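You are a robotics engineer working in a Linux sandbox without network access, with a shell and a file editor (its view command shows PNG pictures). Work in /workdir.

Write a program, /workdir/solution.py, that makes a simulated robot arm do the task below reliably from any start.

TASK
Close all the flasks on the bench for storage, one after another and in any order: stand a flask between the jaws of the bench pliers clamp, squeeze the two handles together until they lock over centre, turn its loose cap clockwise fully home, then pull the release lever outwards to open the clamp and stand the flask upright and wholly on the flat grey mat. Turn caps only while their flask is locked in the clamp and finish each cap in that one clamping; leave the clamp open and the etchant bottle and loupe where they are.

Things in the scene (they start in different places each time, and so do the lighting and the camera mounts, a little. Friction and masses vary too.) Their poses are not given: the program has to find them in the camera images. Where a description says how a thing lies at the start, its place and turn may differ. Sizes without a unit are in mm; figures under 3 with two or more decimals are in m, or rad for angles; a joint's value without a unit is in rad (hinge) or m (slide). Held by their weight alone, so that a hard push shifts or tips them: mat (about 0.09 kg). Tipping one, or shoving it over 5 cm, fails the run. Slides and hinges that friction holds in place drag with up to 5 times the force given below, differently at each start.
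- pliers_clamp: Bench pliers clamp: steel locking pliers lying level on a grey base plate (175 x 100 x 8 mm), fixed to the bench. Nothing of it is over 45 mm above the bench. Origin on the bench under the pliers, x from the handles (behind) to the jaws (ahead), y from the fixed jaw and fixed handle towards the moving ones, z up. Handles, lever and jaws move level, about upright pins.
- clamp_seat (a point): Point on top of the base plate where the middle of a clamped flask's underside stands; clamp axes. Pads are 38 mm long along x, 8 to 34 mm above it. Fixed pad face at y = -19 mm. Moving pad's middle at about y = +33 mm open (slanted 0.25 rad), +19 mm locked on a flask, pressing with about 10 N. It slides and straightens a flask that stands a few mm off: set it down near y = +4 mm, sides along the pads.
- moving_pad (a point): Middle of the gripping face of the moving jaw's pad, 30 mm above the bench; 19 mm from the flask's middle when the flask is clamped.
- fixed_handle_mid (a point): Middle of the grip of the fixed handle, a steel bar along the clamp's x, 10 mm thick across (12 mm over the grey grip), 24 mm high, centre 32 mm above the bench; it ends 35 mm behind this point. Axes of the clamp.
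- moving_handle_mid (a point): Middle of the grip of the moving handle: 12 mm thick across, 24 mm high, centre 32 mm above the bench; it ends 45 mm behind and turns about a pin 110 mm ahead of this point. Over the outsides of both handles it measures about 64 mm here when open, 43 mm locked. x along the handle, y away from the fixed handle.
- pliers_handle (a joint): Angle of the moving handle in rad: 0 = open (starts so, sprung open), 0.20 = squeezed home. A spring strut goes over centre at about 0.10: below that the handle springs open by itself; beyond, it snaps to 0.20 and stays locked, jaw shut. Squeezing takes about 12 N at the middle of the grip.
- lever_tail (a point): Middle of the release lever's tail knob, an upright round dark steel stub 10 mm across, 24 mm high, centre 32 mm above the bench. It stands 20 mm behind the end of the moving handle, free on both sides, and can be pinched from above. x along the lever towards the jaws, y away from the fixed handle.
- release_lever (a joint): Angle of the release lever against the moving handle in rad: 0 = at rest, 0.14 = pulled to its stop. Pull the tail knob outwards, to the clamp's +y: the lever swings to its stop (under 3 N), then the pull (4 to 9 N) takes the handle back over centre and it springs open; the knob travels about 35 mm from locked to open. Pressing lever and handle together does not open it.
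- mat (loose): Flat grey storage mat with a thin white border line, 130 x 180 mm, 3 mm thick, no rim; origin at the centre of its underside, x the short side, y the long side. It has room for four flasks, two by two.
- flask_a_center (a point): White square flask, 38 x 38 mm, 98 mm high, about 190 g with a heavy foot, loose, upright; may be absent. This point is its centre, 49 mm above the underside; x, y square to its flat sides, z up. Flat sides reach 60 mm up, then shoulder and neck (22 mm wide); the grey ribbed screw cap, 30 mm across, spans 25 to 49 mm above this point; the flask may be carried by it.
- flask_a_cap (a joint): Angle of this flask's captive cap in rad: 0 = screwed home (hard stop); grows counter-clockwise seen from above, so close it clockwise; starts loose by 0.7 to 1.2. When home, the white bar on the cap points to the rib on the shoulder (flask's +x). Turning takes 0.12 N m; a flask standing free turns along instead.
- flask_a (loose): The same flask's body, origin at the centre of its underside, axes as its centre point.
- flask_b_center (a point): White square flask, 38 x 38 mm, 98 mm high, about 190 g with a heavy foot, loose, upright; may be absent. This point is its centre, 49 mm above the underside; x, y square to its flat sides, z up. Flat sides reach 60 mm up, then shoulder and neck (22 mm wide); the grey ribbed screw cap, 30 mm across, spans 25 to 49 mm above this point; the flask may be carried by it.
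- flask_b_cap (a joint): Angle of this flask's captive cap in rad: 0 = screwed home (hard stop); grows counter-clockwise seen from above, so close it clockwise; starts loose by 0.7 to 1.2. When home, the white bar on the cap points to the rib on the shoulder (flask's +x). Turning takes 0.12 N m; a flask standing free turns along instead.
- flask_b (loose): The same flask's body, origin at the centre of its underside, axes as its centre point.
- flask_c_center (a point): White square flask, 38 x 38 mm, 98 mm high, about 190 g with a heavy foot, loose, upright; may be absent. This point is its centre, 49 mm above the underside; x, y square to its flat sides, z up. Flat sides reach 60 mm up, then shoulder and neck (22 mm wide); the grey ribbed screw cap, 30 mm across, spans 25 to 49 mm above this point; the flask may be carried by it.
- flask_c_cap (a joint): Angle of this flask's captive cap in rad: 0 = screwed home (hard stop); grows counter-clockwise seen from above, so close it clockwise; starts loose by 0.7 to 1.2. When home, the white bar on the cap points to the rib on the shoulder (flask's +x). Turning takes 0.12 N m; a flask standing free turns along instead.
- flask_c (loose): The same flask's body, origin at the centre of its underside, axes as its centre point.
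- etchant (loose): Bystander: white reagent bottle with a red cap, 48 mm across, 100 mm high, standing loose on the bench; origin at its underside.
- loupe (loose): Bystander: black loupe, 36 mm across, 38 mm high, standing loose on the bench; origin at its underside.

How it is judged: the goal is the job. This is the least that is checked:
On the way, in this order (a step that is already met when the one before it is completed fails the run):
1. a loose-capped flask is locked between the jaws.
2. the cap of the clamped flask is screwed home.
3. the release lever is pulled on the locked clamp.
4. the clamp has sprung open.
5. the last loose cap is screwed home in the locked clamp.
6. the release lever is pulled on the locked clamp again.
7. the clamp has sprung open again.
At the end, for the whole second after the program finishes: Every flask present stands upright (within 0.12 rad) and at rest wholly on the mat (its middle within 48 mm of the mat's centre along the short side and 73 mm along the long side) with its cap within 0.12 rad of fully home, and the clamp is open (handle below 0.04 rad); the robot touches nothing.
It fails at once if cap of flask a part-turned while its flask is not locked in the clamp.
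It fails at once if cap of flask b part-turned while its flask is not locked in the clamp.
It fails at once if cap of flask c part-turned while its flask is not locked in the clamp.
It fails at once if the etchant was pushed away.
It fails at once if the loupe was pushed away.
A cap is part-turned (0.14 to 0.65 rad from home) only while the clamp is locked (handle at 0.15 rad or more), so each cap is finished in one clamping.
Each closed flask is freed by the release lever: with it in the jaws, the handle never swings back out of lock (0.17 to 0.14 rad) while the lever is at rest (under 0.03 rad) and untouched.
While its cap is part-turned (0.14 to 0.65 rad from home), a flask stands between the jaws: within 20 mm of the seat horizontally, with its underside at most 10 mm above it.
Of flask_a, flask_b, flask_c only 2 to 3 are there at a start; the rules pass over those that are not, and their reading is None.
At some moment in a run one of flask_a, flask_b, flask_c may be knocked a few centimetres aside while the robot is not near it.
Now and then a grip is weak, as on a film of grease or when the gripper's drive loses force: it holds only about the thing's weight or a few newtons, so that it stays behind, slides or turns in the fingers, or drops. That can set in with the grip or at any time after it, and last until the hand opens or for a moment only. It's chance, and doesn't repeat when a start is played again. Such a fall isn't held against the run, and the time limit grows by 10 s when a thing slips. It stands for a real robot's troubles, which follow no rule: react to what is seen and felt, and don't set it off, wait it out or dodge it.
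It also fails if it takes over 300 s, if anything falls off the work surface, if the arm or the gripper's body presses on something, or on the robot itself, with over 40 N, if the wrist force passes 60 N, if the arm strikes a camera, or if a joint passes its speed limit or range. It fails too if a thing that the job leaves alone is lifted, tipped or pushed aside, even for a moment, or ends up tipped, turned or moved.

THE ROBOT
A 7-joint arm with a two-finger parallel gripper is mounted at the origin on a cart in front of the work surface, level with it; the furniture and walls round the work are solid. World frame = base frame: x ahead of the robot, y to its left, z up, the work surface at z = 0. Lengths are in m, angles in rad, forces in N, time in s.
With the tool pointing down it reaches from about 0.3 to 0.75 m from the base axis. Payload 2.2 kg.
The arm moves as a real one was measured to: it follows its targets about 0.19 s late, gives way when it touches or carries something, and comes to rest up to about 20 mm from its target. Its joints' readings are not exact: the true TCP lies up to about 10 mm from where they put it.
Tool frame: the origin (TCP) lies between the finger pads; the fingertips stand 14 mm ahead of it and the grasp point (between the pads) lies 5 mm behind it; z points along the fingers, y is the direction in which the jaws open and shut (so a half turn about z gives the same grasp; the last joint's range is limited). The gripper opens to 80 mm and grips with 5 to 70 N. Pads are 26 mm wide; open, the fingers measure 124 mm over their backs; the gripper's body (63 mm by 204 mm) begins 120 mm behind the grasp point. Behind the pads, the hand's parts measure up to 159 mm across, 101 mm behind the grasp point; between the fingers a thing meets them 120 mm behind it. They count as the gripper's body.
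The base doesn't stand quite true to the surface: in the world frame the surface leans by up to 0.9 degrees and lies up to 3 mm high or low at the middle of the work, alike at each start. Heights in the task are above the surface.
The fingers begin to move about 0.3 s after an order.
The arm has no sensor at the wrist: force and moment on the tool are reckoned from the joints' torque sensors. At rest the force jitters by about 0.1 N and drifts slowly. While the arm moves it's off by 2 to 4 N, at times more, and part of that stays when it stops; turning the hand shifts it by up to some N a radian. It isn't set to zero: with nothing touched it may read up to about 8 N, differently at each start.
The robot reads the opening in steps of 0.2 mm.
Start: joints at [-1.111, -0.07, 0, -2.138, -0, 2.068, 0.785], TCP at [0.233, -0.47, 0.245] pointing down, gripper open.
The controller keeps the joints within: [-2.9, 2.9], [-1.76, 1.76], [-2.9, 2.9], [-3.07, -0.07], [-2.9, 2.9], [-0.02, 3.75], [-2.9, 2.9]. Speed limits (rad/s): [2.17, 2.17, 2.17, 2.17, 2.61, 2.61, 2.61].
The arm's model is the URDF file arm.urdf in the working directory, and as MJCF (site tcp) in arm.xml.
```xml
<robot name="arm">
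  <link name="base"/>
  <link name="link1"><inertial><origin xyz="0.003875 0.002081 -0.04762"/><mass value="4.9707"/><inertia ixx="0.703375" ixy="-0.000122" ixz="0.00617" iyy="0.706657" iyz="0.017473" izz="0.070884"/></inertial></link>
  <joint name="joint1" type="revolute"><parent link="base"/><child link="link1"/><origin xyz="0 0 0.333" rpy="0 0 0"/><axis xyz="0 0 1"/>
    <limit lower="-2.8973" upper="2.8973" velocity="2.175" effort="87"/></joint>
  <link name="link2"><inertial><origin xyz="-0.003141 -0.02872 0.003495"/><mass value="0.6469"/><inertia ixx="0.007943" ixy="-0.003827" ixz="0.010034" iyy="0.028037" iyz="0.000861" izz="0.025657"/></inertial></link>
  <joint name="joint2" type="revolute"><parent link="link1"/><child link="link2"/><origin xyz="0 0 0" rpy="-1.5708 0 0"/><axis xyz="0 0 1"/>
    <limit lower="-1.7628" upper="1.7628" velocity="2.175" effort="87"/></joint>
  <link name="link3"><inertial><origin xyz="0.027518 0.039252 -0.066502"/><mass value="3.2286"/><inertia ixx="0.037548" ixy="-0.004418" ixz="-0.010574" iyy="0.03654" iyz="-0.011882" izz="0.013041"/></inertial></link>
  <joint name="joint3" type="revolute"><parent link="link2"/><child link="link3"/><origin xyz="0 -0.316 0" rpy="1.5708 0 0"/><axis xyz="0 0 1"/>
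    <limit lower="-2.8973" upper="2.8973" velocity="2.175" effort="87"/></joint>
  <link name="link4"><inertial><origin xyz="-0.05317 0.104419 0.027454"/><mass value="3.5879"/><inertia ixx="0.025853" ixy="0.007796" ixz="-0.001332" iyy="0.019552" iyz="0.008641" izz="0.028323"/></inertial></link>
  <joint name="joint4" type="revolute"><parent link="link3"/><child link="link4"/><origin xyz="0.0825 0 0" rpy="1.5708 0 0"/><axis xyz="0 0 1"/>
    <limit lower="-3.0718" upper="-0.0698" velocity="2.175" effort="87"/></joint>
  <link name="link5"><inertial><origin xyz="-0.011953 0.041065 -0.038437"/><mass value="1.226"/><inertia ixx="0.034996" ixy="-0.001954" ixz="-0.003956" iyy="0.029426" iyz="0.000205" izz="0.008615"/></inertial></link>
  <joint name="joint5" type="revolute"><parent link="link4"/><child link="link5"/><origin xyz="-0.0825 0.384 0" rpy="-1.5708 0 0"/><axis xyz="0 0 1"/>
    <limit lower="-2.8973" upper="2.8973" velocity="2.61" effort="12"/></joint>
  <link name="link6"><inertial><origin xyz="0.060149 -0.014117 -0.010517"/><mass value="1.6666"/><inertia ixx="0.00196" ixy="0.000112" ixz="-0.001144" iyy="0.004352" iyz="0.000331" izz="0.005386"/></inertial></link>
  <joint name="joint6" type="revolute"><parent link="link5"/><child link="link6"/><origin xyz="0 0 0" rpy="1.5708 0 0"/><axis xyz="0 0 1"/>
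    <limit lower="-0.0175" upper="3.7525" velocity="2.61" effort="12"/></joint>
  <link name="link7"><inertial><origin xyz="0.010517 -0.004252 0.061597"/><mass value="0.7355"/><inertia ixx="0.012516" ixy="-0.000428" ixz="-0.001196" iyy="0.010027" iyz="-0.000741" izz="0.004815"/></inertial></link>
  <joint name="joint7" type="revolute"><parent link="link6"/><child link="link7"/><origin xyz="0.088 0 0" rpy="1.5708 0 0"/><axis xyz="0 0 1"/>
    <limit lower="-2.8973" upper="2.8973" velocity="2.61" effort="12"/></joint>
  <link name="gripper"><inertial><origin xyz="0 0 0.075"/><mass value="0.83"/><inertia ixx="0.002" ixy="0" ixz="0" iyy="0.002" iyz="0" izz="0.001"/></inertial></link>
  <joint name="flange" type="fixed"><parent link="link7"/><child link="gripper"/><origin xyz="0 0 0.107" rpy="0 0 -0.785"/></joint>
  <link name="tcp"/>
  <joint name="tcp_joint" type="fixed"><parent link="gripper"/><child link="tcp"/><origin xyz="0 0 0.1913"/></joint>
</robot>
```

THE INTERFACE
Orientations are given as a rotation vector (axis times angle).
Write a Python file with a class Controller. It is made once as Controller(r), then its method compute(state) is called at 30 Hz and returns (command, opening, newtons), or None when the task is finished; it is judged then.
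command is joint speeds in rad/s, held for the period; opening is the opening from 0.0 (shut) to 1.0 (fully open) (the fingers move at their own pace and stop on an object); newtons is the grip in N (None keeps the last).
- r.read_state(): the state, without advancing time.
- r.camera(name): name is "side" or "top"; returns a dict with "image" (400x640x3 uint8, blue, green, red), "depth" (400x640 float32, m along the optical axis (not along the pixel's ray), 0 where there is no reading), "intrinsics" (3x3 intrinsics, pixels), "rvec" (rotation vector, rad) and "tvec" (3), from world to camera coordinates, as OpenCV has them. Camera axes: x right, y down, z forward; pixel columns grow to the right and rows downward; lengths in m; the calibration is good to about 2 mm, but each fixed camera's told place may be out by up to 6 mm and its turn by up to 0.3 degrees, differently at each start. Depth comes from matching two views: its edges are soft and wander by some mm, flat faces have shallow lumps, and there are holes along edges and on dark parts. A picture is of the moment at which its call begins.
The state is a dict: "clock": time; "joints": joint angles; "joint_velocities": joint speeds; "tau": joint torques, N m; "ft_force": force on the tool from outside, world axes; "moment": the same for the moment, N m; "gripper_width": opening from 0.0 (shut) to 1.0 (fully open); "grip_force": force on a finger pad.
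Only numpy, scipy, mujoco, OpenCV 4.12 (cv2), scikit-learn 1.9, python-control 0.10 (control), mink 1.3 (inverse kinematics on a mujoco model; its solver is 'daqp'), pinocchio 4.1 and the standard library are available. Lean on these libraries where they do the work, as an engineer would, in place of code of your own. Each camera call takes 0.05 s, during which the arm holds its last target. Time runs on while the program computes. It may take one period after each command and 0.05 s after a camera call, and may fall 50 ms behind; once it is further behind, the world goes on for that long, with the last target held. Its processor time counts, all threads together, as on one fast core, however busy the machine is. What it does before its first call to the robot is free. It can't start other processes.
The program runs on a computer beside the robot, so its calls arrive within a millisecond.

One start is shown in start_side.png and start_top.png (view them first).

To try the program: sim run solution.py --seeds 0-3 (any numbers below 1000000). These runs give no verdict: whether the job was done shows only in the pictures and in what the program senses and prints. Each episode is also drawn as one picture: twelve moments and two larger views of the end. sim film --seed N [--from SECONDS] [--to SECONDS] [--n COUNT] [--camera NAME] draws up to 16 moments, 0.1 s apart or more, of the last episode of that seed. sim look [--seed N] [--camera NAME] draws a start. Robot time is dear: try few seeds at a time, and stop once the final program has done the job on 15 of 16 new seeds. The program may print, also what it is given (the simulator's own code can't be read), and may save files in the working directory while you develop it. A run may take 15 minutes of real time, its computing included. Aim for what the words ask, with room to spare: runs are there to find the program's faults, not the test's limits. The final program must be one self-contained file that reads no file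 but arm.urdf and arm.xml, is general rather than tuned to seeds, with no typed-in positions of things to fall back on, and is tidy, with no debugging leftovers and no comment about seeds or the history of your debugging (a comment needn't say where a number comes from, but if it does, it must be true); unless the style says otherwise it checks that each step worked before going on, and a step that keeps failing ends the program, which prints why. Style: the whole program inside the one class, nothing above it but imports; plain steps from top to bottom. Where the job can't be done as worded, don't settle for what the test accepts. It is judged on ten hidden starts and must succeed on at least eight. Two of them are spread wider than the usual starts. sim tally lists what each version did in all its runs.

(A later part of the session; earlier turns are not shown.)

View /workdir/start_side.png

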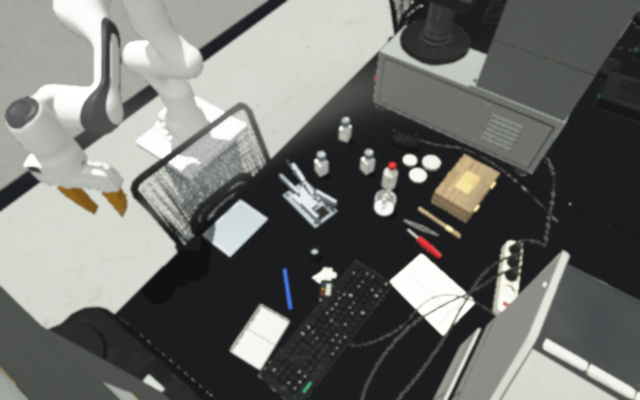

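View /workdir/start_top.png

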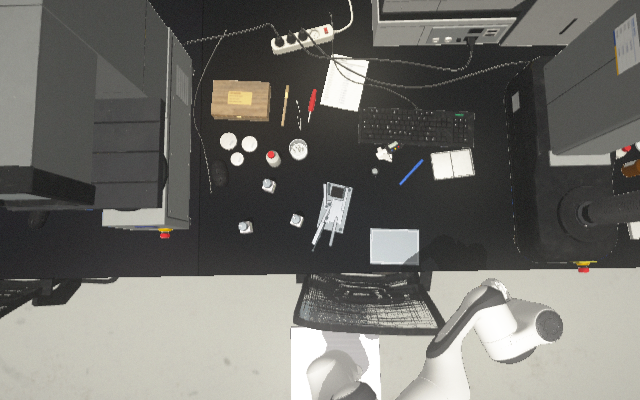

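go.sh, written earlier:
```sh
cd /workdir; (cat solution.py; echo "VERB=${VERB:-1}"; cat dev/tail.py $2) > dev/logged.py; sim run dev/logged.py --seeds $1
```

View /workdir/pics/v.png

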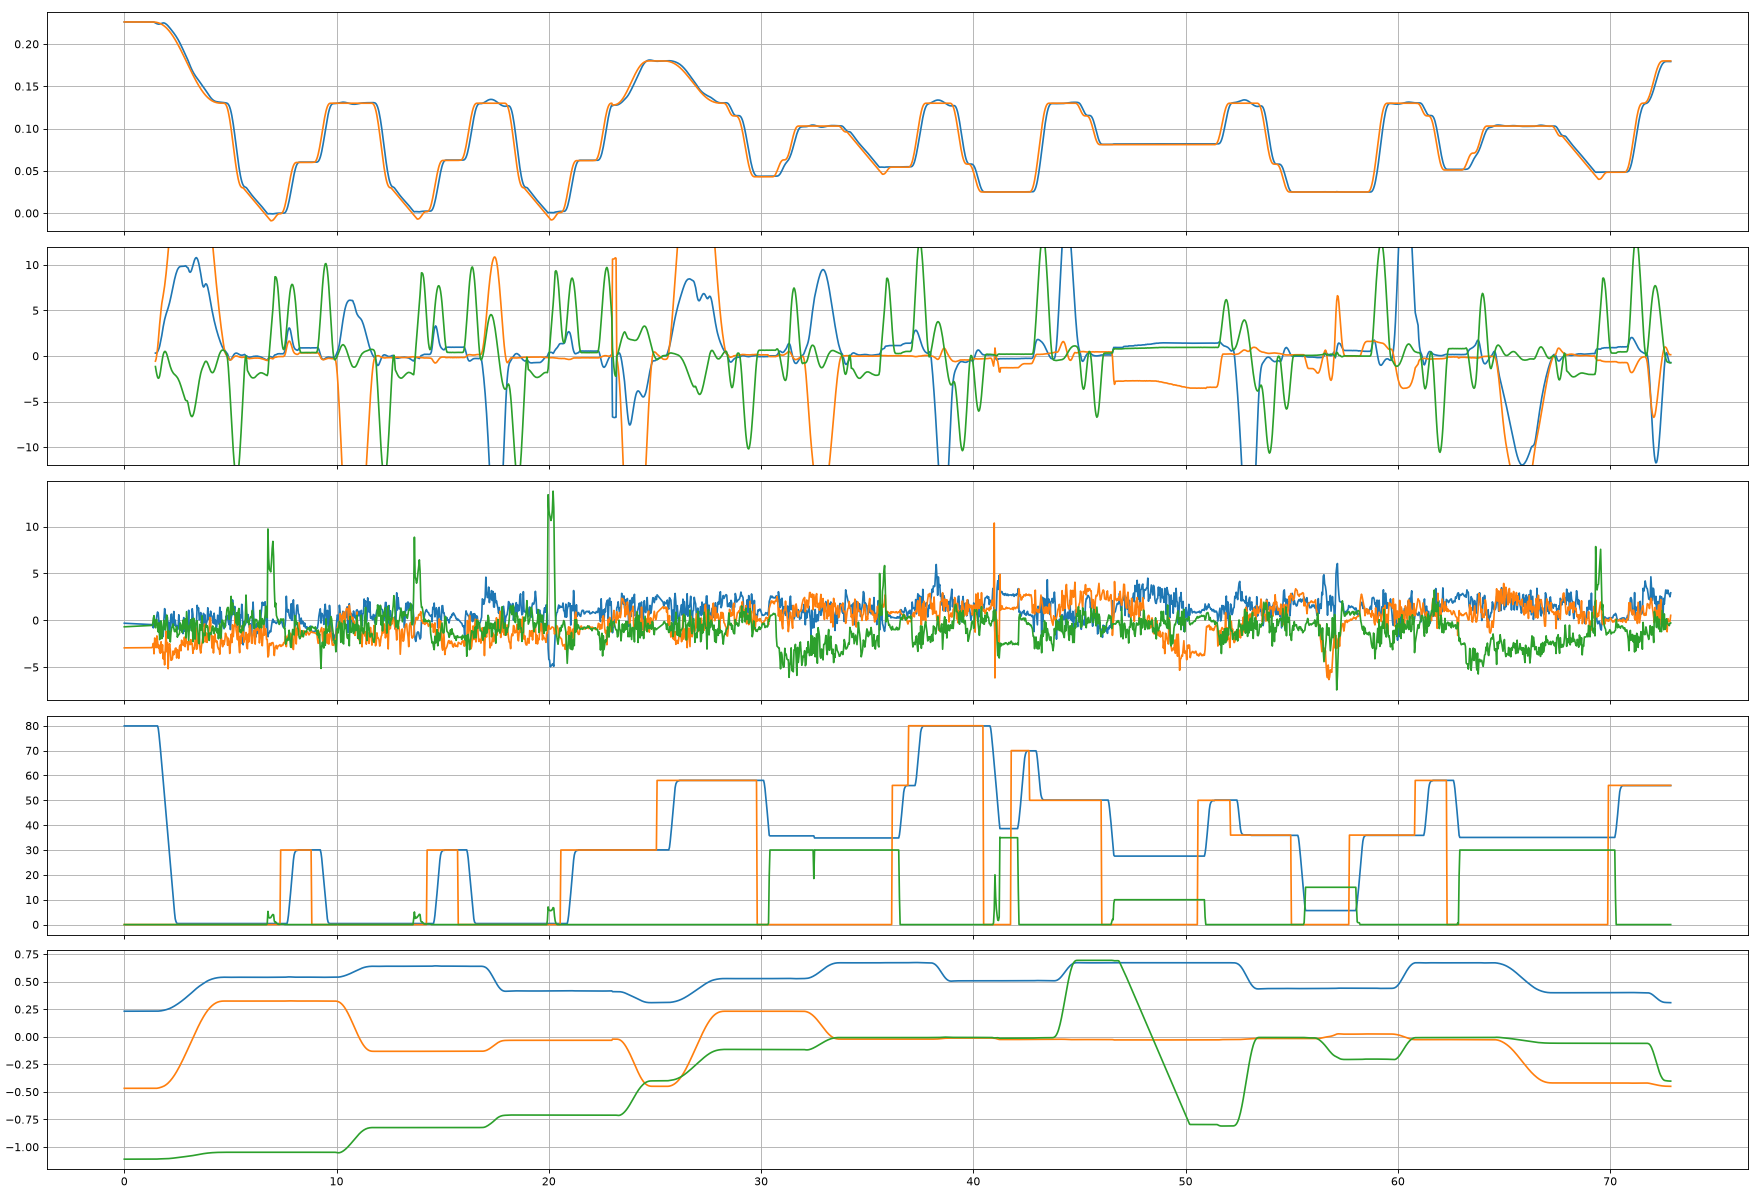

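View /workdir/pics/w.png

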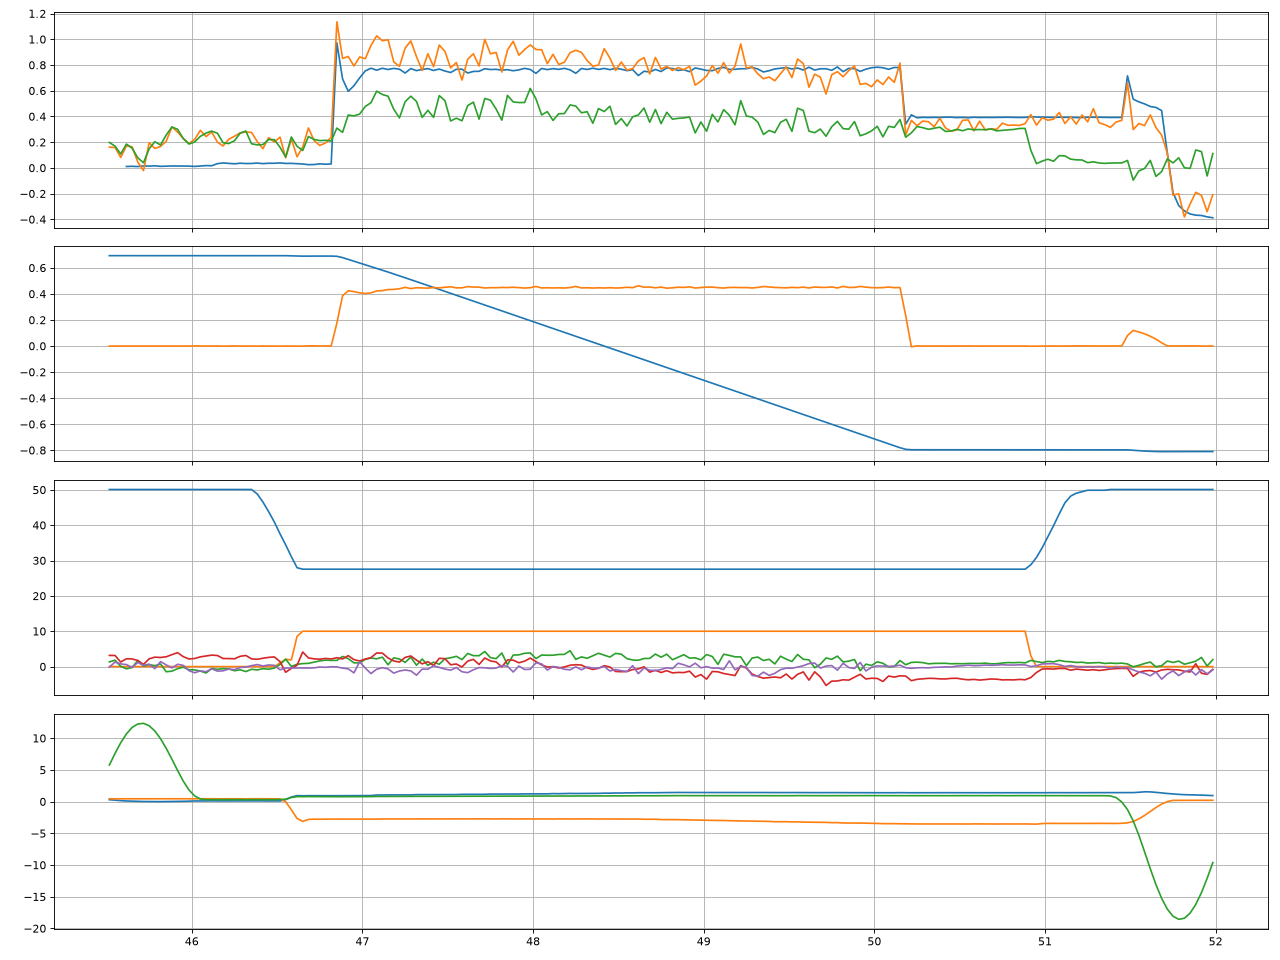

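```bash
cd /workdir; python3 - <<'E'
s=open('solution.py').read()
s=s.replace('''        yield from self.grip(10)
        for _ in range(100):
            self.goal[3] -= 0.45 * self.DT
            yield from self.tick(False)
''','''        yield from self.grip(30)
        T=[]
        for _ in range(130):
            self.goal[3] -= 0.35 * self.DT
            yield from self.tick(False)
            T.append(self.twist)
            if len(T)>30 and self.twist>np.median(T)+.35: break
''')
open('solution.py','w').write(s)
E
bash dev/go.sh 1-4 dev/one.py
```

```text
seed 1: ran (75.53 s, 0.48 s of it while the program computed)
  peaks (forces smoothed over 0.04 s; joint_speed as a share of its limit): {'wrist_N': 14.09, 'joint_speed': 0.61}
  printed:
       0.0 s  found the clamp, the mat and 2 flasks
    log 55721
    cal [ 0.541  0.324  0.06  -1.048] [  9.1 -10.1] -0.0
    cal [ 0.641 -0.132  0.06  -0.824] [  5.7 -13.9] 2.4
    cal [ 0.417 -0.032  0.06  -0.711] [  6.8 -10.6] 2.1
      36.3 s     letgo at [58.4  4.5] z 52.0 w 38.7 F 30.0 [-0.3  1.5 -0.8]
      41.9 s     letgo at [-105.3   -0.3] z 25.1 w 42.7 F 35.0 [ 1.4 -0.2 -2.5]
      42.8 s  clamp locked
      51.7 s     letgo at [58.6 -2. ] z 81.7 w 29.9 F 30.0 [-1.2 -0.9 -0.5]
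      58.9 s     letgo at [-173.4   48.7] z 25.1 w 8.6 F 15.0 [ 1.9 -1.6 -0.8]
      62.0 s  clamp open
      71.1 s     letgo at [-210.3 -396.1] z 48.6 w 38.7 F 30.0 [ 2.7  1.6 -2.3]
      74.0 s  all flasks are closed and on the mat, and the clamp is open
seed 2: ran (74.53 s, 0.52 s of it while the program computed)
  peaks (forces smoothed over 0.04 s; joint_speed as a share of its limit): {'wrist_N': 13.81, 'joint_speed': 0.61}
  printed:
       0.0 s  found the clamp, the mat and 3 flasks
    log 71738
    cal [ 0.557  0.168  0.06  -0.972] [-0.7 -3.4] 0.6
    cal [ 0.653  0.084  0.06  -1.012] [-1.  -5.4] 1.1
    cal [ 0.42  -0.004  0.06  -0.735] [-4.4 -3.8] 1.9
      34.8 s     letgo at [58.7  4.7] z 51.9 w 38.7 F 30.0 [-0.3  0.2 -4.2]
      40.4 s     letgo at [-104.2   -1.6] z 24.8 w 42.7 F 35.0 [-2.9 -0.9 -1.6]
      41.3 s  clamp locked
      50.3 s     letgo at [59.1 -8.9] z 81.5 w 29.9 F 30.0 [-1.3 -3.4 -0.8]
      57.4 s     letgo at [-173.3   48.6] z 25.0 w 8.6 F 15.0 [-1.5 -1.6 -1.4]
      60.5 s  clamp open
      69.8 s     letgo at [ -82.9 -265.6] z 52.3 w 37.6 F 30.0 [-1.9  0.2 -3.3]
      73.0 s  all flasks are closed and on the mat, and the clamp is open
seed 3: ran (72.99 s, 0.51 s of it while the program computed)
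  peaks (forces smoothed over 0.04 s; joint_speed as a share of its limit): {'wrist_N': 12.64, 'joint_speed': 0.63}
  printed:
       0.0 s  found the clamp, the mat and 3 flasks
    log 45169
    cal [ 0.585  0.216  0.06  -1.06 ] [5.  3.9] 0.4
    cal [ 0.661  0.024  0.06  -1.024] [3.5 2. ] 1.5
    cal [ 0.433 -0.104  0.06  -0.693] [1.3 3.2] 2.4
      34.5 s     letgo at [58.4  4.4] z 53.9 w 37.9 F 30.0 [ 0.9  1.2 -0.3]
      40.1 s     letgo at [-105.9   -0.8] z 25.0 w 42.1 F 34.9 [ 0.  -1.4  0.7]
      41.0 s  clamp locked
      49.4 s     letgo at [58.3 -3.4] z 81.7 w 28.9 F 30.0 [ 1.5 -0.2 -1.4]
      56.5 s     letgo at [-173.5   47.2] z 25.1 w 7.1 F 15.0 [ 0.6 -2.7 -3.6]
      59.6 s  clamp open
      68.4 s     letgo at [-223.7 -206.7] z 50.6 w 37.9 F 30.0 [ 0.5  0.7 -0.1]
      71.5 s  all flasks are closed and on the mat, and the clamp is open
seed 4: ran (73.43 s, 0.48 s of it while the program computed)
  peaks (forces smoothed over 0.04 s; joint_speed as a share of its limit): {'wrist_N': 12.36, 'joint_speed': 0.64}
  printed:
       0.0 s  found the clamp, the mat and 3 flasks
    log 90294
    cal [ 0.609  0.232  0.06  -1.072] [12.5 -5.4] 0.4
    cal [ 0.685 -0.064  0.06  -0.956] [ 8.5 -8.5] 2.0
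    cal [ 0.444  0.076  0.06  -0.828] [10.3 -3.7] 1.3
      35.2 s     letgo at [58.3  4.7] z 53.9 w 37.9 F 30.0 [-0.6 -1.8 -1.2]
      40.8 s     letgo at [-103.6   -0.5] z 24.5 w 42.3 F 35.0 [-2.6 -4.4  2.4]
      41.7 s  clamp locked
      49.2 s     letgo at [57.6  0.2] z 81.3 w 28.9 F 30.0 [-2.9 -1.8  2.9]
      56.3 s     letgo at [-173.3   48.9] z 25.0 w 7.1 F 15.0 [-1.9 -2.9  0.9]
      59.4 s  clamp open
      68.8 s     letgo at [ -37.4 -530.1] z 51.4 w 37.9 F 30.0 [-1.7 -1.2  0. ]
      71.9 s  all flasks are closed and on the mat, and the clamp is open
seed 1 drawn, picture: /workdir/pics/film_19_1.png
seed 2 drawn, picture: /workdir/pics/film_19_2.png
seed 3 drawn, picture: /workdir/pics/film_19_3.png
seed 4 drawn, picture: /workdir/pics/film_19_4.png
4 run
```

```bash
cd /workdir; cat > dev/cap2.py <<'E'
from lg import *
ks=sys.argv[1:];fig,ax=plt.subplots(4,len(ks),figsize=(22,14),squeeze=False)
for j,k in enumerate(ks):
    L,P=load(k);A=L;L=[l for l in L if abs(l['goal'][2]-.081)<1e-6]
    g=lambda k:np.array([l[k] for l in L]);t=np.arange(len(L))/30
    ax[0,j].plot(t,g('twist'),'k',t,g('moment')[:,2]);ax[1,j].plot(t,g('hand')[:,3],t,g('joint_velocities')[:,6]);ax[2,j].plot(t,(g('hand')-g('goal'))[:,:3]*1e3)
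    L=[l for l in A if l['clock']>25];ax[3,j].plot(g('clock'),g('gripper_width')*80,g('clock'),g('grip_force'))
for x in ax.flat:x.grid()
plt.tight_layout();plt.savefig('pics/w.png',dpi=80)
E
python3 dev/cap2.py 55721 71738 45169 90294; sim film --seed 2 --from 33 --to 53 --n 12
```

View /workdir/pics/w.png

```text
picture: /workdir/pics/part_0_2.png
```

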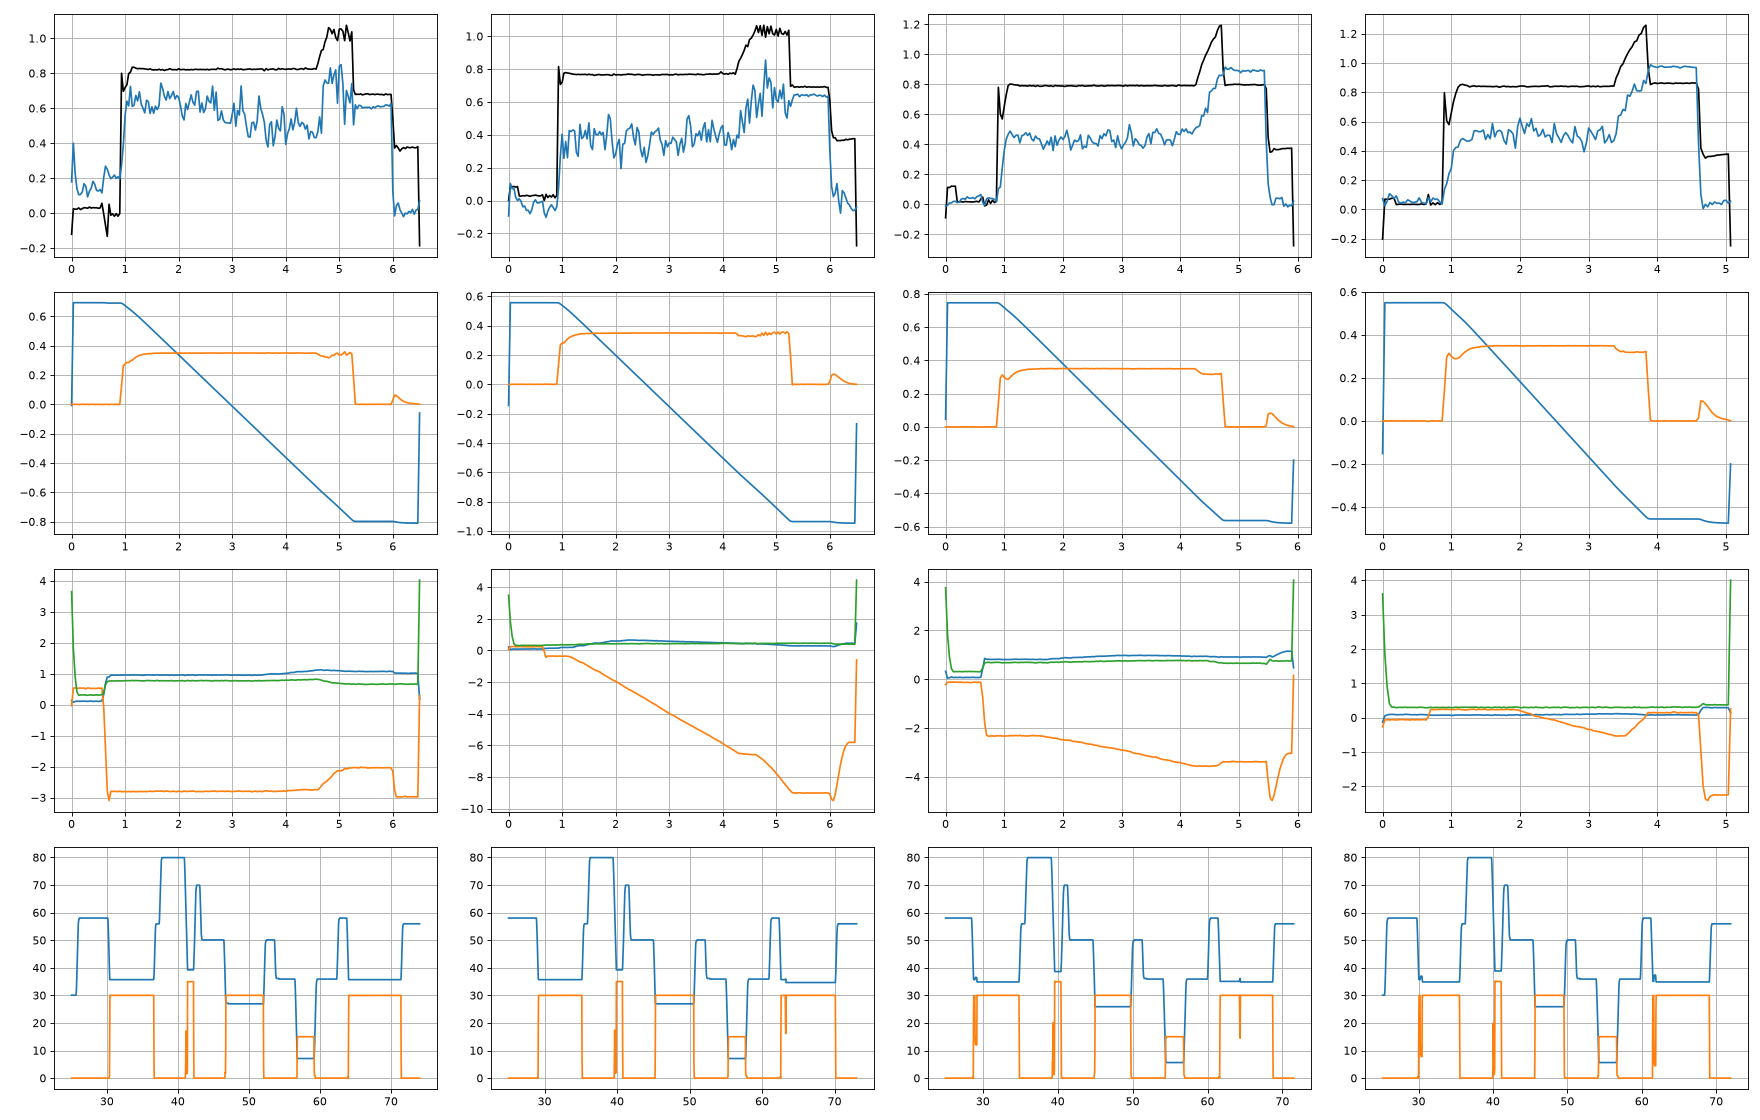

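```bash
cd /workdir; cat > dev/t.py <<'E'
from lg import *
np.set_printoptions(suppress=True,linewidth=220)
for k,a,b in((45169,28.4,29.6),(45169,64.1,64.8),(90294,29.7,30.8),(71738,62.4,63.6)):
    L,P=load(k);L=[l for l in L if a<l['clock']<b];g=lambda k:np.array([l[k] for l in L])
    print((g('gripper_width')*80).round(1),g('grip_force').round(0),(g('hand')[:,2]*1e3).round(1),g('ft_force')[:,2].round(1),sep='\n');print()
E
python3 dev/t.py
```

View /workdir/pics/part_0_2.png

```text
[58.  58.  58.  56.8 54.7 51.8 48.8 45.7 42.4 39.  35.9 35.7 35.7 35.7 35.7 35.7 35.9 36.3 36.5 36.5 36.5 36.5 36.3 36.3 34.9 34.9 34.9 34.9 34.9 34.9 34.9 34.9 34.9 34.9 34.9 34.9]
[ 0.  0.  0.  0.  0.  0.  0.  0.  0.  0. 23. 30. 30. 30. 30. 30. 16. 13. 12. 12. 12. 12. 12. 12. 30. 30. 30. 30. 30. 30. 30. 30. 30. 30. 30. 30.]
[43.6 43.6 43.6 43.6 43.6 43.6 43.6 43.6 43.6 43.6 43.6 43.6 43.6 43.6 43.6 43.6 43.6 43.6 43.6 43.6 43.6 43.8 44.3 45.1 46.2 47.5 49.1 50.7 52.5 54.3 56.  57.5 58.7 59.7 60.5 61.1]
[ 0.8  0.7  0.7  0.8  0.9  0.7  0.8  0.8  1.5  0.8  0.2  0.3  0.3  0.2  0.1  0.1  0.3  0.4  0.2  0.2 -0.4 -0.4 -1.9 -2.4 -3.3 -2.1 -2.8 -2.2 -1.7 -0.4 -2.2 -2.1 -3.1 -1.7 -2.2 -2. ]

[35.1 35.1 35.1 35.1 35.1 35.5 35.9 36.1 34.9 34.9 34.9 34.9 34.9 34.9 34.9 34.9 34.9 34.9 34.9 34.9 34.9]
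[30. 30. 30. 30. 30. 24. 16. 14. 30. 30. 30. 30. 30. 30. 30. 30. 30. 30. 30. 30. 30.]
[103.6 103.6 103.6 103.5 103.4 103.3 103.2 103.  102.9 102.8 102.7 102.6 102.5 102.4 102.3 102.3 102.3 102.3 102.3 102.3 102.4]
[-1.2 -1.1 -1.7 -0.3 -3.1 -3.  -1.  -1.  -1.4 -1.1 -2.8 -0.1 -0.9 -2.9 -0.8 -1.3 -2.2 -0.4 -1.4 -2.6 -0.9]

[58.  58.  56.8 54.7 51.8 48.8 45.7 42.4 39.  35.9 35.7 35.7 35.7 35.7 35.7 36.3 36.7 36.9 36.9 36.9 36.9 36.9 36.9 35.3 34.9 34.9 34.9 34.9 34.9 34.9 34.9 34.9]
[ 0.  0.  0.  0.  0.  0.  0.  1.  0. 20. 30. 30. 30. 30. 30. 13.  9.  8.  8.  8.  8.  8.  8. 29. 30. 30. 30. 30. 30. 30. 30. 30.]
[43.7 43.7 43.7 43.7 43.7 43.7 43.7 43.7 43.7 43.7 43.7 43.7 43.7 43.7 43.7 43.7 43.7 43.7 43.7 43.7 43.9 44.3 45.  46.1 47.2 48.5 49.9 51.4 52.9 54.3 55.6 56.8]
[-1.5 -1.3 -1.4 -1.3 -1.2 -1.  -1.2 -1.3 -1.2 -0.9 -0.6 -0.6 -0.8 -1.1 -1.1 -1.5 -1.4 -1.6 -1.8 -2.3 -3.1 -3.  -3.5 -4.  -3.8 -3.3 -2.9 -3.4 -4.6 -4.2 -3.4 -3.2]

[51.8 48.8 45.7 42.4 39.  35.9 35.7 35.7 35.7 35.7 35.7 35.7 35.7 35.7 35.7 35.7 35.7 35.7 35.7 35.7 35.7 35.7 35.7 35.7 35.7 35.9 34.6 34.6 34.6 34.6 34.6 34.6 34.6 34.6 34.6]
[ 0.  0.  0.  0.  0. 20. 30. 30. 30. 30. 30. 30. 30. 30. 30. 30. 30. 30. 30. 30. 30. 30. 30. 30. 19. 16. 30. 30. 30. 30. 30. 30. 30. 30. 30.]
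[51.9 51.9 51.9 51.9 51.9 51.9 51.9 51.9 51.9 51.9 51.9 51.9 51.9 51.9 51.9 51.9 52.  52.2 52.6 53.2 54.2 55.4 56.9 58.6 60.3 62.1 63.8 65.3 66.6 67.7 68.7 69.8 70.9 72.3 73.9]
[-2.2 -2.4 -2.2 -2.3 -2.2 -2.3 -1.9 -1.4 -1.7 -1.6 -1.7 -1.9 -2.1 -2.2 -2.  -2.5 -3.9 -3.8 -3.6 -4.1 -3.5 -4.7 -7.5 -5.4 -5.  -3.9 -7.1 -4.8 -6.8 -5.3 -5.4 -3.8 -5.8 -5.5 -5.7]
```

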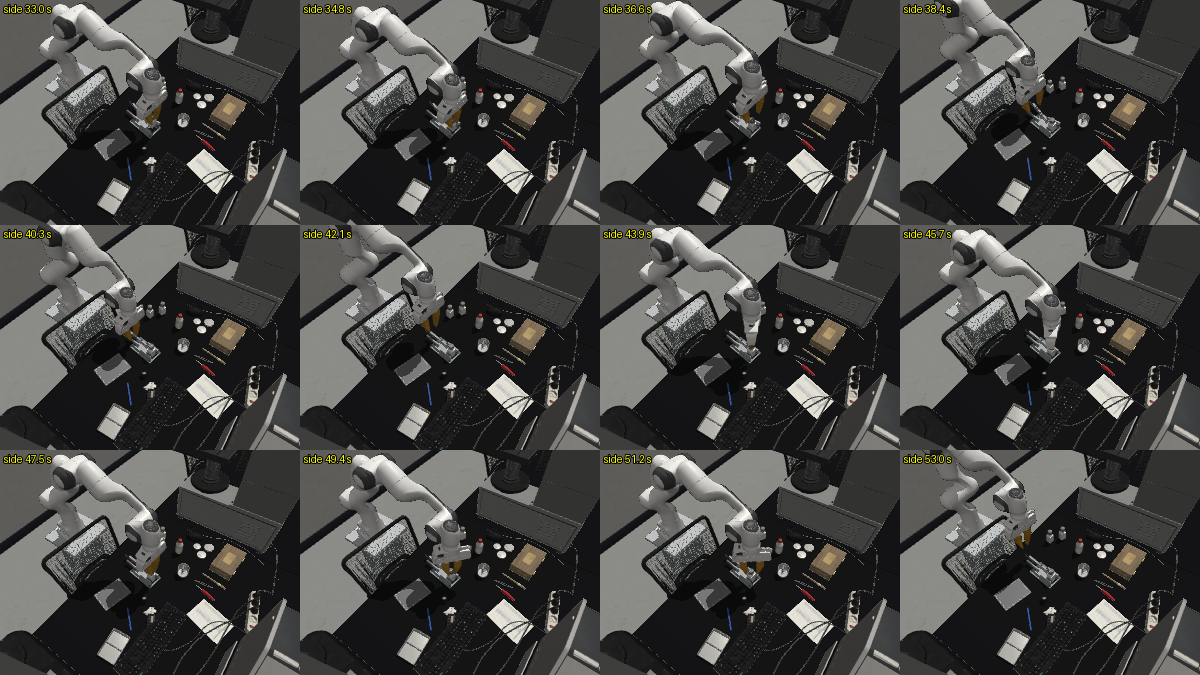

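```bash
cd /workdir; cat > dev/ed.py <<'E'
class Ed:
    def __init__(s):s.s=open('solution.py').read()
    def rep(s,a,b):
        assert s.s.count(a)==1,(a,s.s.count(a));s.s=s.s.replace(a,b)
    def fn(s,name,text):
        import re
        a=s.s.index(f'    def {name}(');m=re.search(r'\n\n    (def |@|# ---)',s.s[a:]);b=a+m.start() if m else len(s.s)-1
        s.s=s.s[:a]+text.strip('\n')+s.s[b:]
    def save(s):open('solution.py','w').write(s.s)
E
PYTHONPATH=dev python3 - <<'E'
from ed import Ed
e=Ed()
e.rep('''        seen = self.fit(side, side.bright, self.clamp_shape(), self.clamp).x
        self.corrections["side"][:2, 3] += self.clamp[:2] - seen[:2]
''','''        self.corrections["side"] = self.alignment(side) @ self.corrections["side"]
''')
e.rep('''    def map_bench(''','''    def alignment(self, side):
        """The shift and turn on the bench that make the side view agree with the top view."""
        things = [(self.clamp_shape(), self.clamp), (self.mat_shape(), self.mat)]
        things += [(self.flask_shape(), flask.pose) for flask in self.flasks]
        shift = (self.fit(side, *things[0]).x - self.clamp) * (1, 1, 0)
        known = np.array([pose[:2] for _, pose in things])
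        seen = np.array([self.fit(side, shape, pose + shift).x[:2] for shape, pose in things])
        sound = np.linalg.norm(seen - known - shift[:2], axis=1) < 0.008
        x, y, yaw = least_squares(lambda m: (seen @ self.turn(m[2]).T + m[:2] - known)[sound].ravel(), np.zeros(3)).x
        motion = np.eye(4)
        motion[:2, :2], motion[:2, 3] = self.turn(yaw), (x, y)
        return motion

    def map_bench(''')
e.s=e.s.replace("self.fit(top, top.bright, ","self.fit(top, ")
e.rep("def fit(self, view, coverage, shape","def fit(self, view, shape");e.rep("seen = coverage[pixels","seen = view.bright[pixels")
e.rep("(0.0575, 0.0045)","(0.0575, 0.004)");e.rep("(-0.174, 0.048)","(-0.175, 0.047)")
e.rep("    TRIES = 4\n","    TRIES = 4\n    HOME_TORQUE = 0.7  # N m; a cap drags with 0.6 at most, so more than this is its hard stop\n")
e.fn('close_cap','''
    def close_cap(self):
        """Turn the cap clockwise until its hard stop is felt. False if no flask stands in the jaws."""
        turned = 0.0
        for attempt in range(self.TRIES):
            self.gap = 0.05
            yield from self.travel(self.on_clamp(self.SEAT, 0.115, turn=0.7), within=0.002)
            if (yield from self.reach_down(self.CAP_Z)):
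                yield from self.grip(45 + 8 * attempt)
            home = False
            if abs(self.width() - 0.03) < 0.004 and np.linalg.norm((self.hand() - self.goal)[:2]) < 0.01:
                start = self.goal[3]
                home = yield from self.turn_to_stop(1.6)
                turned += start - self.goal[3]
            yield from self.let_go(0.05)
            if not turned:
                self.say("there is no cap above the jaws")
                return False
            if home and (turned > 0.6 or attempt):  # a stop that comes too early must be felt twice
                self.say(f"cap home after {turned:.2f} rad")
                return True
            self.say("the cap's stop was not felt where it should be; gripping it again")
        raise self.GiveUp("the cap does not turn home")

    def turn_to_stop(self, most):
        """Turn the hand steadily clockwise. False if it meets no stop or the fingers just slide."""
        end, speed, torques = self.goal[3] - most, 0.0, []
        while self.goal[3] > end:
            speed = min(speed + 0.05, 0.35)
            self.goal[3] -= speed * self.DT
            yield from self.tick(firm=False)
            torques.append(self.twist - self.JOINT_FRICTION[6])
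            if len(torques) > 12 and min(torques[-2:]) > self.HOME_TORQUE:
                return True
            if len(torques) > 25 and max(torques[-15:]) < 0.07:
                return False
        return False
''')
e.fn('open_clamp','''
    def open_clamp(self):
        """Pull the release lever's knob outwards, held loosely so that the lever can swing."""
        for _ in range(self.TRIES):
            yield from self.rise()
            self.gap = 0.034
            yield from self.travel(self.on_clamp(self.KNOB_LOCKED, 0.058), within=0.002)
            if (yield from self.reach_down(self.HANDLE_Z)):
                yield from self.let_go(0.013)
                yield from self.move(self.on_clamp(self.KNOB_PULLED, self.HANDLE_Z, turn=-0.2), speed=0.02, within=0.003)
                yield from self.let_go(0.026)
            yield from self.travel(self.on_clamp(self.SEAT, self.CLEAR_Z), within=0.005)
            if self.clamp_is_open(self.look("side", 2)):
                self.say("clamp open")
                return
            self.say("the clamp is still locked")
        raise self.GiveUp("the clamp does not open")
''')
e.fn('lock_clamp','''
    def lock_clamp(self):
        """Squeeze the handles home; the hand shifts towards the fixed one as the fingers close."""
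        for attempt in range(self.TRIES):
            yield from self.rise()
            self.gap = 0.08
            yield from self.travel(self.on_clamp(self.HANDLES_OPEN, 0.058), within=0.0015)
            if (yield from self.reach_down(self.HANDLE_Z)):
                self.gap, self.newtons = 0.0, 35 + 10 * attempt
                yield from self.wait(0.2)
                yield from self.move(self.on_clamp(self.HANDLES_LOCKED, self.HANDLE_Z), firm=False)
                yield from self.wait_for_fingers()
            width = self.width()
            yield from self.let_go(0.066 if width < 0.047 else 0.08)
            if abs(width - 0.043) < 0.004:
                self.say("clamp locked")
                return
            self.say(f"the handles did not lock (fingers {width * 1000:.0f} mm apart)")
        raise self.GiveUp("the clamp does not lock")
''')
e.fn('next_flask','''
    def next_flask(self):
        """Of the flasks not yet closed and stored: one that crowds the handles, else the one nearest the jaws."""
        def rank(flask):
            x, y = (flask.pose[:2] - self.clamp[:2]) @ self.turn(self.clamp[2])
            return not (-0.23 < x < -0.06 and abs(y) < 0.12), np.hypot(x - self.SEAT[0], y)

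        waiting = [flask for flask in self.flasks if not (flask.closed and self.on_mat(flask.pose, 0.026))]
        return min(waiting, key=rank, default=None)
''')
e.fn('carry','''
    def carry(self, flask, place):
        """Take a flask by its flat sides and stand it at place (x, y, z, yaw). False if it did not get there."""
        if not (yield from self.take_hold(flask)):
            return False
        height = self.carrying_height(flask, place) + self.BODY_GRIP
        if (yield from self.move(self.at_height(height), speed=0.05, until=self.slipping)):
            self.say("the flask slipped as it was lifted")
        elif (yield from self.move((*place[:2], height, place[3]), speed=0.14, within=0.001, until=self.slipping)):
            self.say("the flask slipped on the way")
            yield from self.wait(0.2)
            refuge = min(self.free_spot(self.goal), place[:2], flask.pose[:2],
                         key=lambda spot: np.linalg.norm(spot - self.goal[:2]))
            hanging = 0.04 if self.width() < 0.035 else 0.0
            if not (yield from self.move(self.at_height(height + hanging), until=self.dropped)):
                yield from self.move((*refuge, *self.goal[2:]), speed=0.1, within=0.002, until=self.dropped)
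        yield from self.touch_down(self.BODY_GRIP - 0.02, until=self.dropped)
        hand = self.hand()
        flask.pose = hand[[0, 1, 3]]
        held = self.width() > 0.035
        yield from self.let_go(0.056)
        return held and np.linalg.norm(hand[:2] - place[:2]) < 0.005 and hand[2] - place[2] < self.BODY_GRIP + 0.015
''')
e.fn('pick_up','''
    def take_hold(self, flask):
        """Grip a standing flask by two flat sides; if it feels too wide, turn the hand until it is square."""
        yaw = self.grip_yaw(flask)
        self.gap = 0.062
        yield from self.travel((*flask.pose[:2], 0.115, yaw), within=0.002)
        if (yield from self.reach_down(self.ground(flask.pose) + self.BODY_GRIP)):
            yield from self.grip(30)
            skew = min((self.width() - 0.038) / 0.033, 0.5)
            for turn in (skew, -skew, np.pi / 4):
                if self.width() < 0.041 or self.in_jaws(flask.pose):
                    break
                yield from self.let_go(0.066)
                yield from self.move((*self.goal[:3], yaw + turn), within=0.002)
                yield from self.grip(30)
            if self.width() < 0.043 and not self.slipping():
                return True
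        self.say(f"no hold on the flask (fingers {self.width() * 1000:.0f} mm apart)")
        yield from self.let_go(0.062)
        return False
''')
e.fn('slipping','''
    def slipping(self):
        """Whether the flask's flat sides have slid out of the fingers, or the grip has all but gone."""
        return self.width() < 0.035 or self.state["grip_force"] < 4

    def dropped(self):
        return self.width() < 0.018
''')
e.fn('touch_down','''
    def reach_down(self, z):
        """Lower the hand to a height. False if something is in the way."""
        return not (yield from self.move(self.at_height(z), speed=0.06, within=0.0015, until=self.blocked))

    def touch_down(self, lowest, until=lambda: False):
        """Go down slowly until something stops the hand, then stop pressing. False if nothing does."""
        while self.goal[2] > lowest and not until():
            self.goal[2] -= 0.03 * self.DT
            yield from self.tick()
            if self.blocked():
                self.trim = self.trail[0][2]
                yield from self.move(self.at_height(self.hand()[2]), firm=False)
                return True
        return False
''')
e.rep('''            self.goal = start + way * np.polyval((6, -15, 10, 0, 0, 0), i / count)
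            yield from self.tick(firm)
            if until():
                return True
''','''            step = start + way * np.polyval((6, -15, 10, 0, 0, 0), i / count) - self.goal
            self.goal += step
            yield from self.tick(firm)
            if until():
                for braking in (0.8, 0.6, 0.4, 0.2):
                    self.goal += braking * step
                    yield from self.tick(firm=False)
                return True
''')
e.save()
E
bash dev/go.sh 8-11
```

```text
seed 8: stopped at 118.76 s: the program stopped with an error, or used up its computing time (118.76 s, 0.44 s of it while the program computed)
  peaks (forces smoothed over 0.04 s; joint_speed as a share of its limit): {'wrist_N': 14.26, 'joint_speed': 0.65}
  printed:
    Traceback (most recent call last):
      File "/workdir/dev/logged.py", line 695, in compute
        pickle.dump((dict(st,cmd=s.target,goal=s.goal.copy(),hand=s.hand(),gap=s.gap,twist=getattr(s,"twist",0),clamp=getattr(s,'clamp',0)),s.pics),s.f);s.f.flush();s.pics=[]
        ~~~~~~~~~~~^^^^^^^^^^^^^^^^^^^^^^^^^^^^^^^^^^^^^^^^^^^^^^^^^^^^^^^^^^^^^^^^^^^^^^^^^^^^^^^^^^^^^^^^^^^^^^^^^^^^^^^^^^^^^^^^^^^^^^^^^^^^^^^^^^^^^
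    OSError: [Errno 27] File too large
       0.0 s  found the clamp, the mat and 3 flasks
    log 48953
    cal [ 0.469  0.245  0.06  -0.94 ] [ 4.9 -1.3] 0.3
    cal [ 0.677 -0.064  0.06  -0.921] [ 2.9 -3.7] 2.0
    cal [ 0.413 -0.008  0.06  -0.722] [ 4.8 -2.4] 2.0
      35.2 s     letgo at [58.6  3.8] z 51.5 w 38.7 F 30.0 [ 5.1 -0.2  0.3]
      40.8 s     letgo at [-105.7    0.6] z 24.9 w 42.7 F 34.9 [ 6.1  0.8 -0.9]
      41.6 s  clamp locked
      49.0 s     letgo at [58.3 -2.4] z 81.4 w 31.2 F 45.0 [ 2.2 -1.4  3.6]
      49.9 s  cap home after 1.11 rad
      53.4 s     letgo at [-175.9    8.2] z 25.3 w 34.0 F 0.0 [4.7 1.2 2.8]
      56.2 s     letgo at [-174.4   47.2] z 25.0 w 13.0 F 0.7 [ 4.8 -0.8  0.3]
      59.2 s  clamp open
      68.6 s     letgo at [-200.9 -368.2] z 47.5 w 38.7 F 30.0 [3.1 0.  1.1]
      82.9 s     letgo at [58.6  3.9] z 51.3 w 38.7 F 29.9 [ 4.2 -0.4  1.3]
      88.5 s     letgo at [-105.8    0.6] z 24.9 w 42.7 F 34.9 [ 7.1  0.5 -0.6]
      89.3 s  clamp locked
      96.4 s     letgo at [58.7 -1.4] z 81.8 w 31.2 F 45.0 [3.  0.  0.3]
      97.2 s  cap home after 0.99 rad
     100.8 s     letgo at [-175.9    8.3] z 25.3 w 34.0 F 0.0 [ 4.4 -1.   2.4]
     103.5 s     letgo at [-174.4   47.3] z 25.0 w 13.0 F 0.7 [ 2.9 -3.2  1.3]
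     106.6 s  clamp open
     115.3 s     letgo at [-177.2 -275. ] z 46.7 w 38.7 F 30.0 [ 2.3  0.2 -0. ]
seed 9: stopped at 120.50 s: the program stopped with an error, or used up its computing time (120.5 s, 0.58 s of it while the program computed)
  peaks (forces smoothed over 0.04 s; joint_speed as a share of its limit): {'wrist_N': 12.13, 'joint_speed': 0.7}
  printed:
    Traceback (most recent call last):
      File "/workdir/dev/logged.py", line 695, in compute
        pickle.dump((dict(st,cmd=s.target,goal=s.goal.copy(),hand=s.hand(),gap=s.gap,twist=getattr(s,"twist",0),clamp=getattr(s,'clamp',0)),s.pics),s.f);s.f.flush();s.pics=[]
        ~~~~~~~~~~~^^^^^^^^^^^^^^^^^^^^^^^^^^^^^^^^^^^^^^^^^^^^^^^^^^^^^^^^^^^^^^^^^^^^^^^^^^^^^^^^^^^^^^^^^^^^^^^^^^^^^^^^^^^^^^^^^^^^^^^^^^^^^^^^^^^^^
    OSError: [Errno 27] File too large
       0.0 s  found the clamp, the mat and 3 flasks
    log 79081
    cal [ 0.601  0.316  0.06  -1.099] [-3.7 -5.6] 0.0
    cal [ 0.681  0.084  0.06  -1.058] [-4.9 -6.8] 1.2
    cal [ 0.477 -0.052  0.06  -0.761] [-4.8 -7. ] 2.0
      35.9 s     letgo at [58.5  4. ] z 51.9 w 38.7 F 30.0 [-3.4  0.9 -2.8]
      41.5 s     letgo at [-105.9    0.3] z 25.0 w 42.7 F 34.9 [-0.6  1.  -3.4]
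      42.4 s  clamp locked
      50.6 s     letgo at [59.3 -1.5] z 81.7 w 31.2 F 45.0 [-3.9  0.9 -1.9]
      51.4 s  cap home after 1.39 rad
      54.9 s     letgo at [-176.1    8.3] z 25.3 w 34.0 F 0.0 [-1.2  1.9 -1.3]
      57.7 s     letgo at [-174.4   47. ] z 25.0 w 13.0 F 0.7 [-0.9  0.4 -2. ]
      60.7 s  clamp open
      69.3 s     letgo at [-162.1 -266. ] z 47.2 w 38.7 F 30.0 [-2.   1.  -4.4]
      84.3 s     letgo at [58.4  4.2] z 52.1 w 38.9 F 29.7 [-2.4  1.5 -2.5]
      89.9 s     letgo at [-105.8    0.3] z 25.0 w 42.9 F 34.9 [-0.2  2.5 -4.6]
      90.7 s  clamp locked
      98.3 s     letgo at [58.8 -2. ] z 81.7 w 31.2 F 45.0 [-0.2  1.9 -0.9]
      99.1 s  cap home after 1.16 rad
     102.6 s     letgo at [-176.1    8.4] z 25.3 w 34.0 F 0.0 [-2.4  0.9 -0.4]
     105.4 s     letgo at [-174.5   47. ] z 25.0 w 13.0 F 0.7 [-1.5 -0.  -3.2]
     108.4 s  clamp open
     117.0 s     letgo at [-174.8 -171. ] z 48.8 w 38.1 F 30.0 [-2.4  0.4 -4.6]
seed 10: stopped at 120.30 s: the program stopped with an error, or used up its computing time (120.3 s, 0.58 s of it while the program computed)
  peaks (forces smoothed over 0.04 s; joint_speed as a share of its limit): {'wrist_N': 14.33, 'joint_speed': 0.57}
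  printed:
    Traceback (most recent call last):
      File "/workdir/dev/logged.py", line 695, in compute
        pickle.dump((dict(st,cmd=s.target,goal=s.goal.copy(),hand=s.hand(),gap=s.gap,twist=getattr(s,"twist",0),clamp=getattr(s,'clamp',0)),s.pics),s.f);s.f.flush();s.pics=[]
        ~~~~~~~~~~~^^^^^^^^^^^^^^^^^^^^^^^^^^^^^^^^^^^^^^^^^^^^^^^^^^^^^^^^^^^^^^^^^^^^^^^^^^^^^^^^^^^^^^^^^^^^^^^^^^^^^^^^^^^^^^^^^^^^^^^^^^^^^^^^^^^^^
    OSError: [Errno 27] File too large
       0.0 s  found the clamp, the mat and 3 flasks
    log 63401
    cal [ 0.509  0.285  0.06  -0.996] [ 2.1 -5.1] 0.1
    cal [ 0.633 -0.084  0.06  -0.853] [-0.2 -9.6] 2.1
    cal [ 0.405 -0.004  0.06  -0.717] [ 0.9 -6.8] 2.1
      35.7 s     letgo at [58.4  4.4] z 51.8 w 38.7 F 30.0 [0.3 2.  2. ]
      41.3 s     letgo at [-104.5    0.5] z 24.5 w 42.7 F 35.0 [-2.3  3.1  4.9]
      42.1 s  clamp locked
      50.4 s     letgo at [58.8  0.7] z 81.8 w 31.2 F 45.0 [1.6 2.  0.2]
      51.2 s  cap home after 1.40 rad
      54.8 s     letgo at [-176.1    8. ] z 25.0 w 34.0 F 0.0 [-1.   3.3  2.2]
      57.5 s     letgo at [-174.5   47.7] z 25.0 w 13.0 F 0.8 [0.2 0.7 3.8]
      60.6 s  clamp open
      69.5 s     letgo at [  18.  -395.3] z 47.8 w 38.7 F 30.0 [1.  2.4 1.4]
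      84.0 s     letgo at [58.9  4.3] z 51.1 w 38.7 F 30.0 [-1.1  2.5  0.2]
      89.6 s     letgo at [-104.5    0.5] z 24.5 w 42.7 F 35.0 [-2.   3.8  5.5]
      90.4 s  clamp locked
      98.1 s     letgo at [58.6 -0.6] z 81.6 w 31.2 F 45.0 [-1.   2.9  0.6]
      98.9 s  cap home after 1.21 rad
     102.5 s     letgo at [-176.2    8.2] z 25.0 w 34.0 F 0.0 [0.5 2.2 3.7]
     105.3 s     letgo at [-174.5   47.7] z 25.0 w 13.0 F 0.8 [0.4 1.  4.2]
     108.3 s  clamp open
     116.8 s     letgo at [ -14.7 -305.3] z 47.0 w 38.7 F 30.0 [-0.3  2.4  1.9]
seed 11: ran (96.27 s, 0.55 s of it while the program computed)
  peaks (forces smoothed over 0.04 s; joint_speed as a share of its limit): {'wrist_N': 37.13, 'joint_speed': 0.61}
  printed:
       0.0 s  found the clamp, the mat and 3 flasks
    log 38571
    cal [ 0.404  0.208  0.06  -0.899] [16.6 -4.2] 0.7
    cal [ 0.661 -0.068  0.06  -0.943] [10.1 -5.3] 2.0
    cal [ 0.405  0.032  0.06  -0.779] [13.  -2.1] 1.8
      36.7 s     letgo at [58.5  4.3] z 51.9 w 38.7 F 30.0 [-0.8  0.4 -2.9]
      42.3 s     letgo at [-104.    -0.4] z 24.6 w 42.7 F 35.0 [-2.2  0.5  2.5]
      43.2 s  clamp locked
      50.8 s     letgo at [58.5 -2.7] z 81.5 w 31.2 F 45.0 [-5.2  1.3  0.2]
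      51.7 s  cap home after 1.20 rad
      55.3 s     letgo at [-176.2    8.2] z 25.0 w 34.0 F 0.0 [-1.2  1.3 -0.2]
      58.0 s     letgo at [-174.5   48.2] z 24.9 w 13.0 F 0.8 [-2.3  1.7 -0.6]
      61.1 s  the clamp is still locked
      64.0 s     letgo at [-176.     7.8] z 25.0 w 34.0 F 0.0 [-1.9  1.1 -0.8]
      69.3 s     letgo at [-173.7   41.7] z 24.9 w 13.9 F 12.1 [ -9.5 -24.1   3.8]
      72.3 s  the clamp is still locked
      75.3 s     letgo at [-176.     7.8] z 25.0 w 34.0 F 0.0 [-0.5  1.   0.2]
      80.6 s     letgo at [-173.6   41.7] z 24.9 w 13.9 F 11.7 [-10.1 -23.4   3.7]
      83.6 s  the clamp is still locked
      86.6 s     letgo at [-176.     7.8] z 25.0 w 34.0 F 0.0 [-1.5  1.4 -0.9]
      91.8 s     letgo at [-173.6   41.7] z 24.9 w 13.9 F 11.8 [-10.8 -23.5   2.9]
      94.9 s  the clamp is still locked
    Stopped: the clamp does not open
seed 8 drawn, picture: /workdir/pics/film_23_8.png
seed 9 drawn, picture: /workdir/pics/film_23_9.png
seed 10 drawn, picture: /workdir/pics/film_23_10.png
seed 11 drawn, picture: /workdir/pics/film_23_11.png
4 run
```

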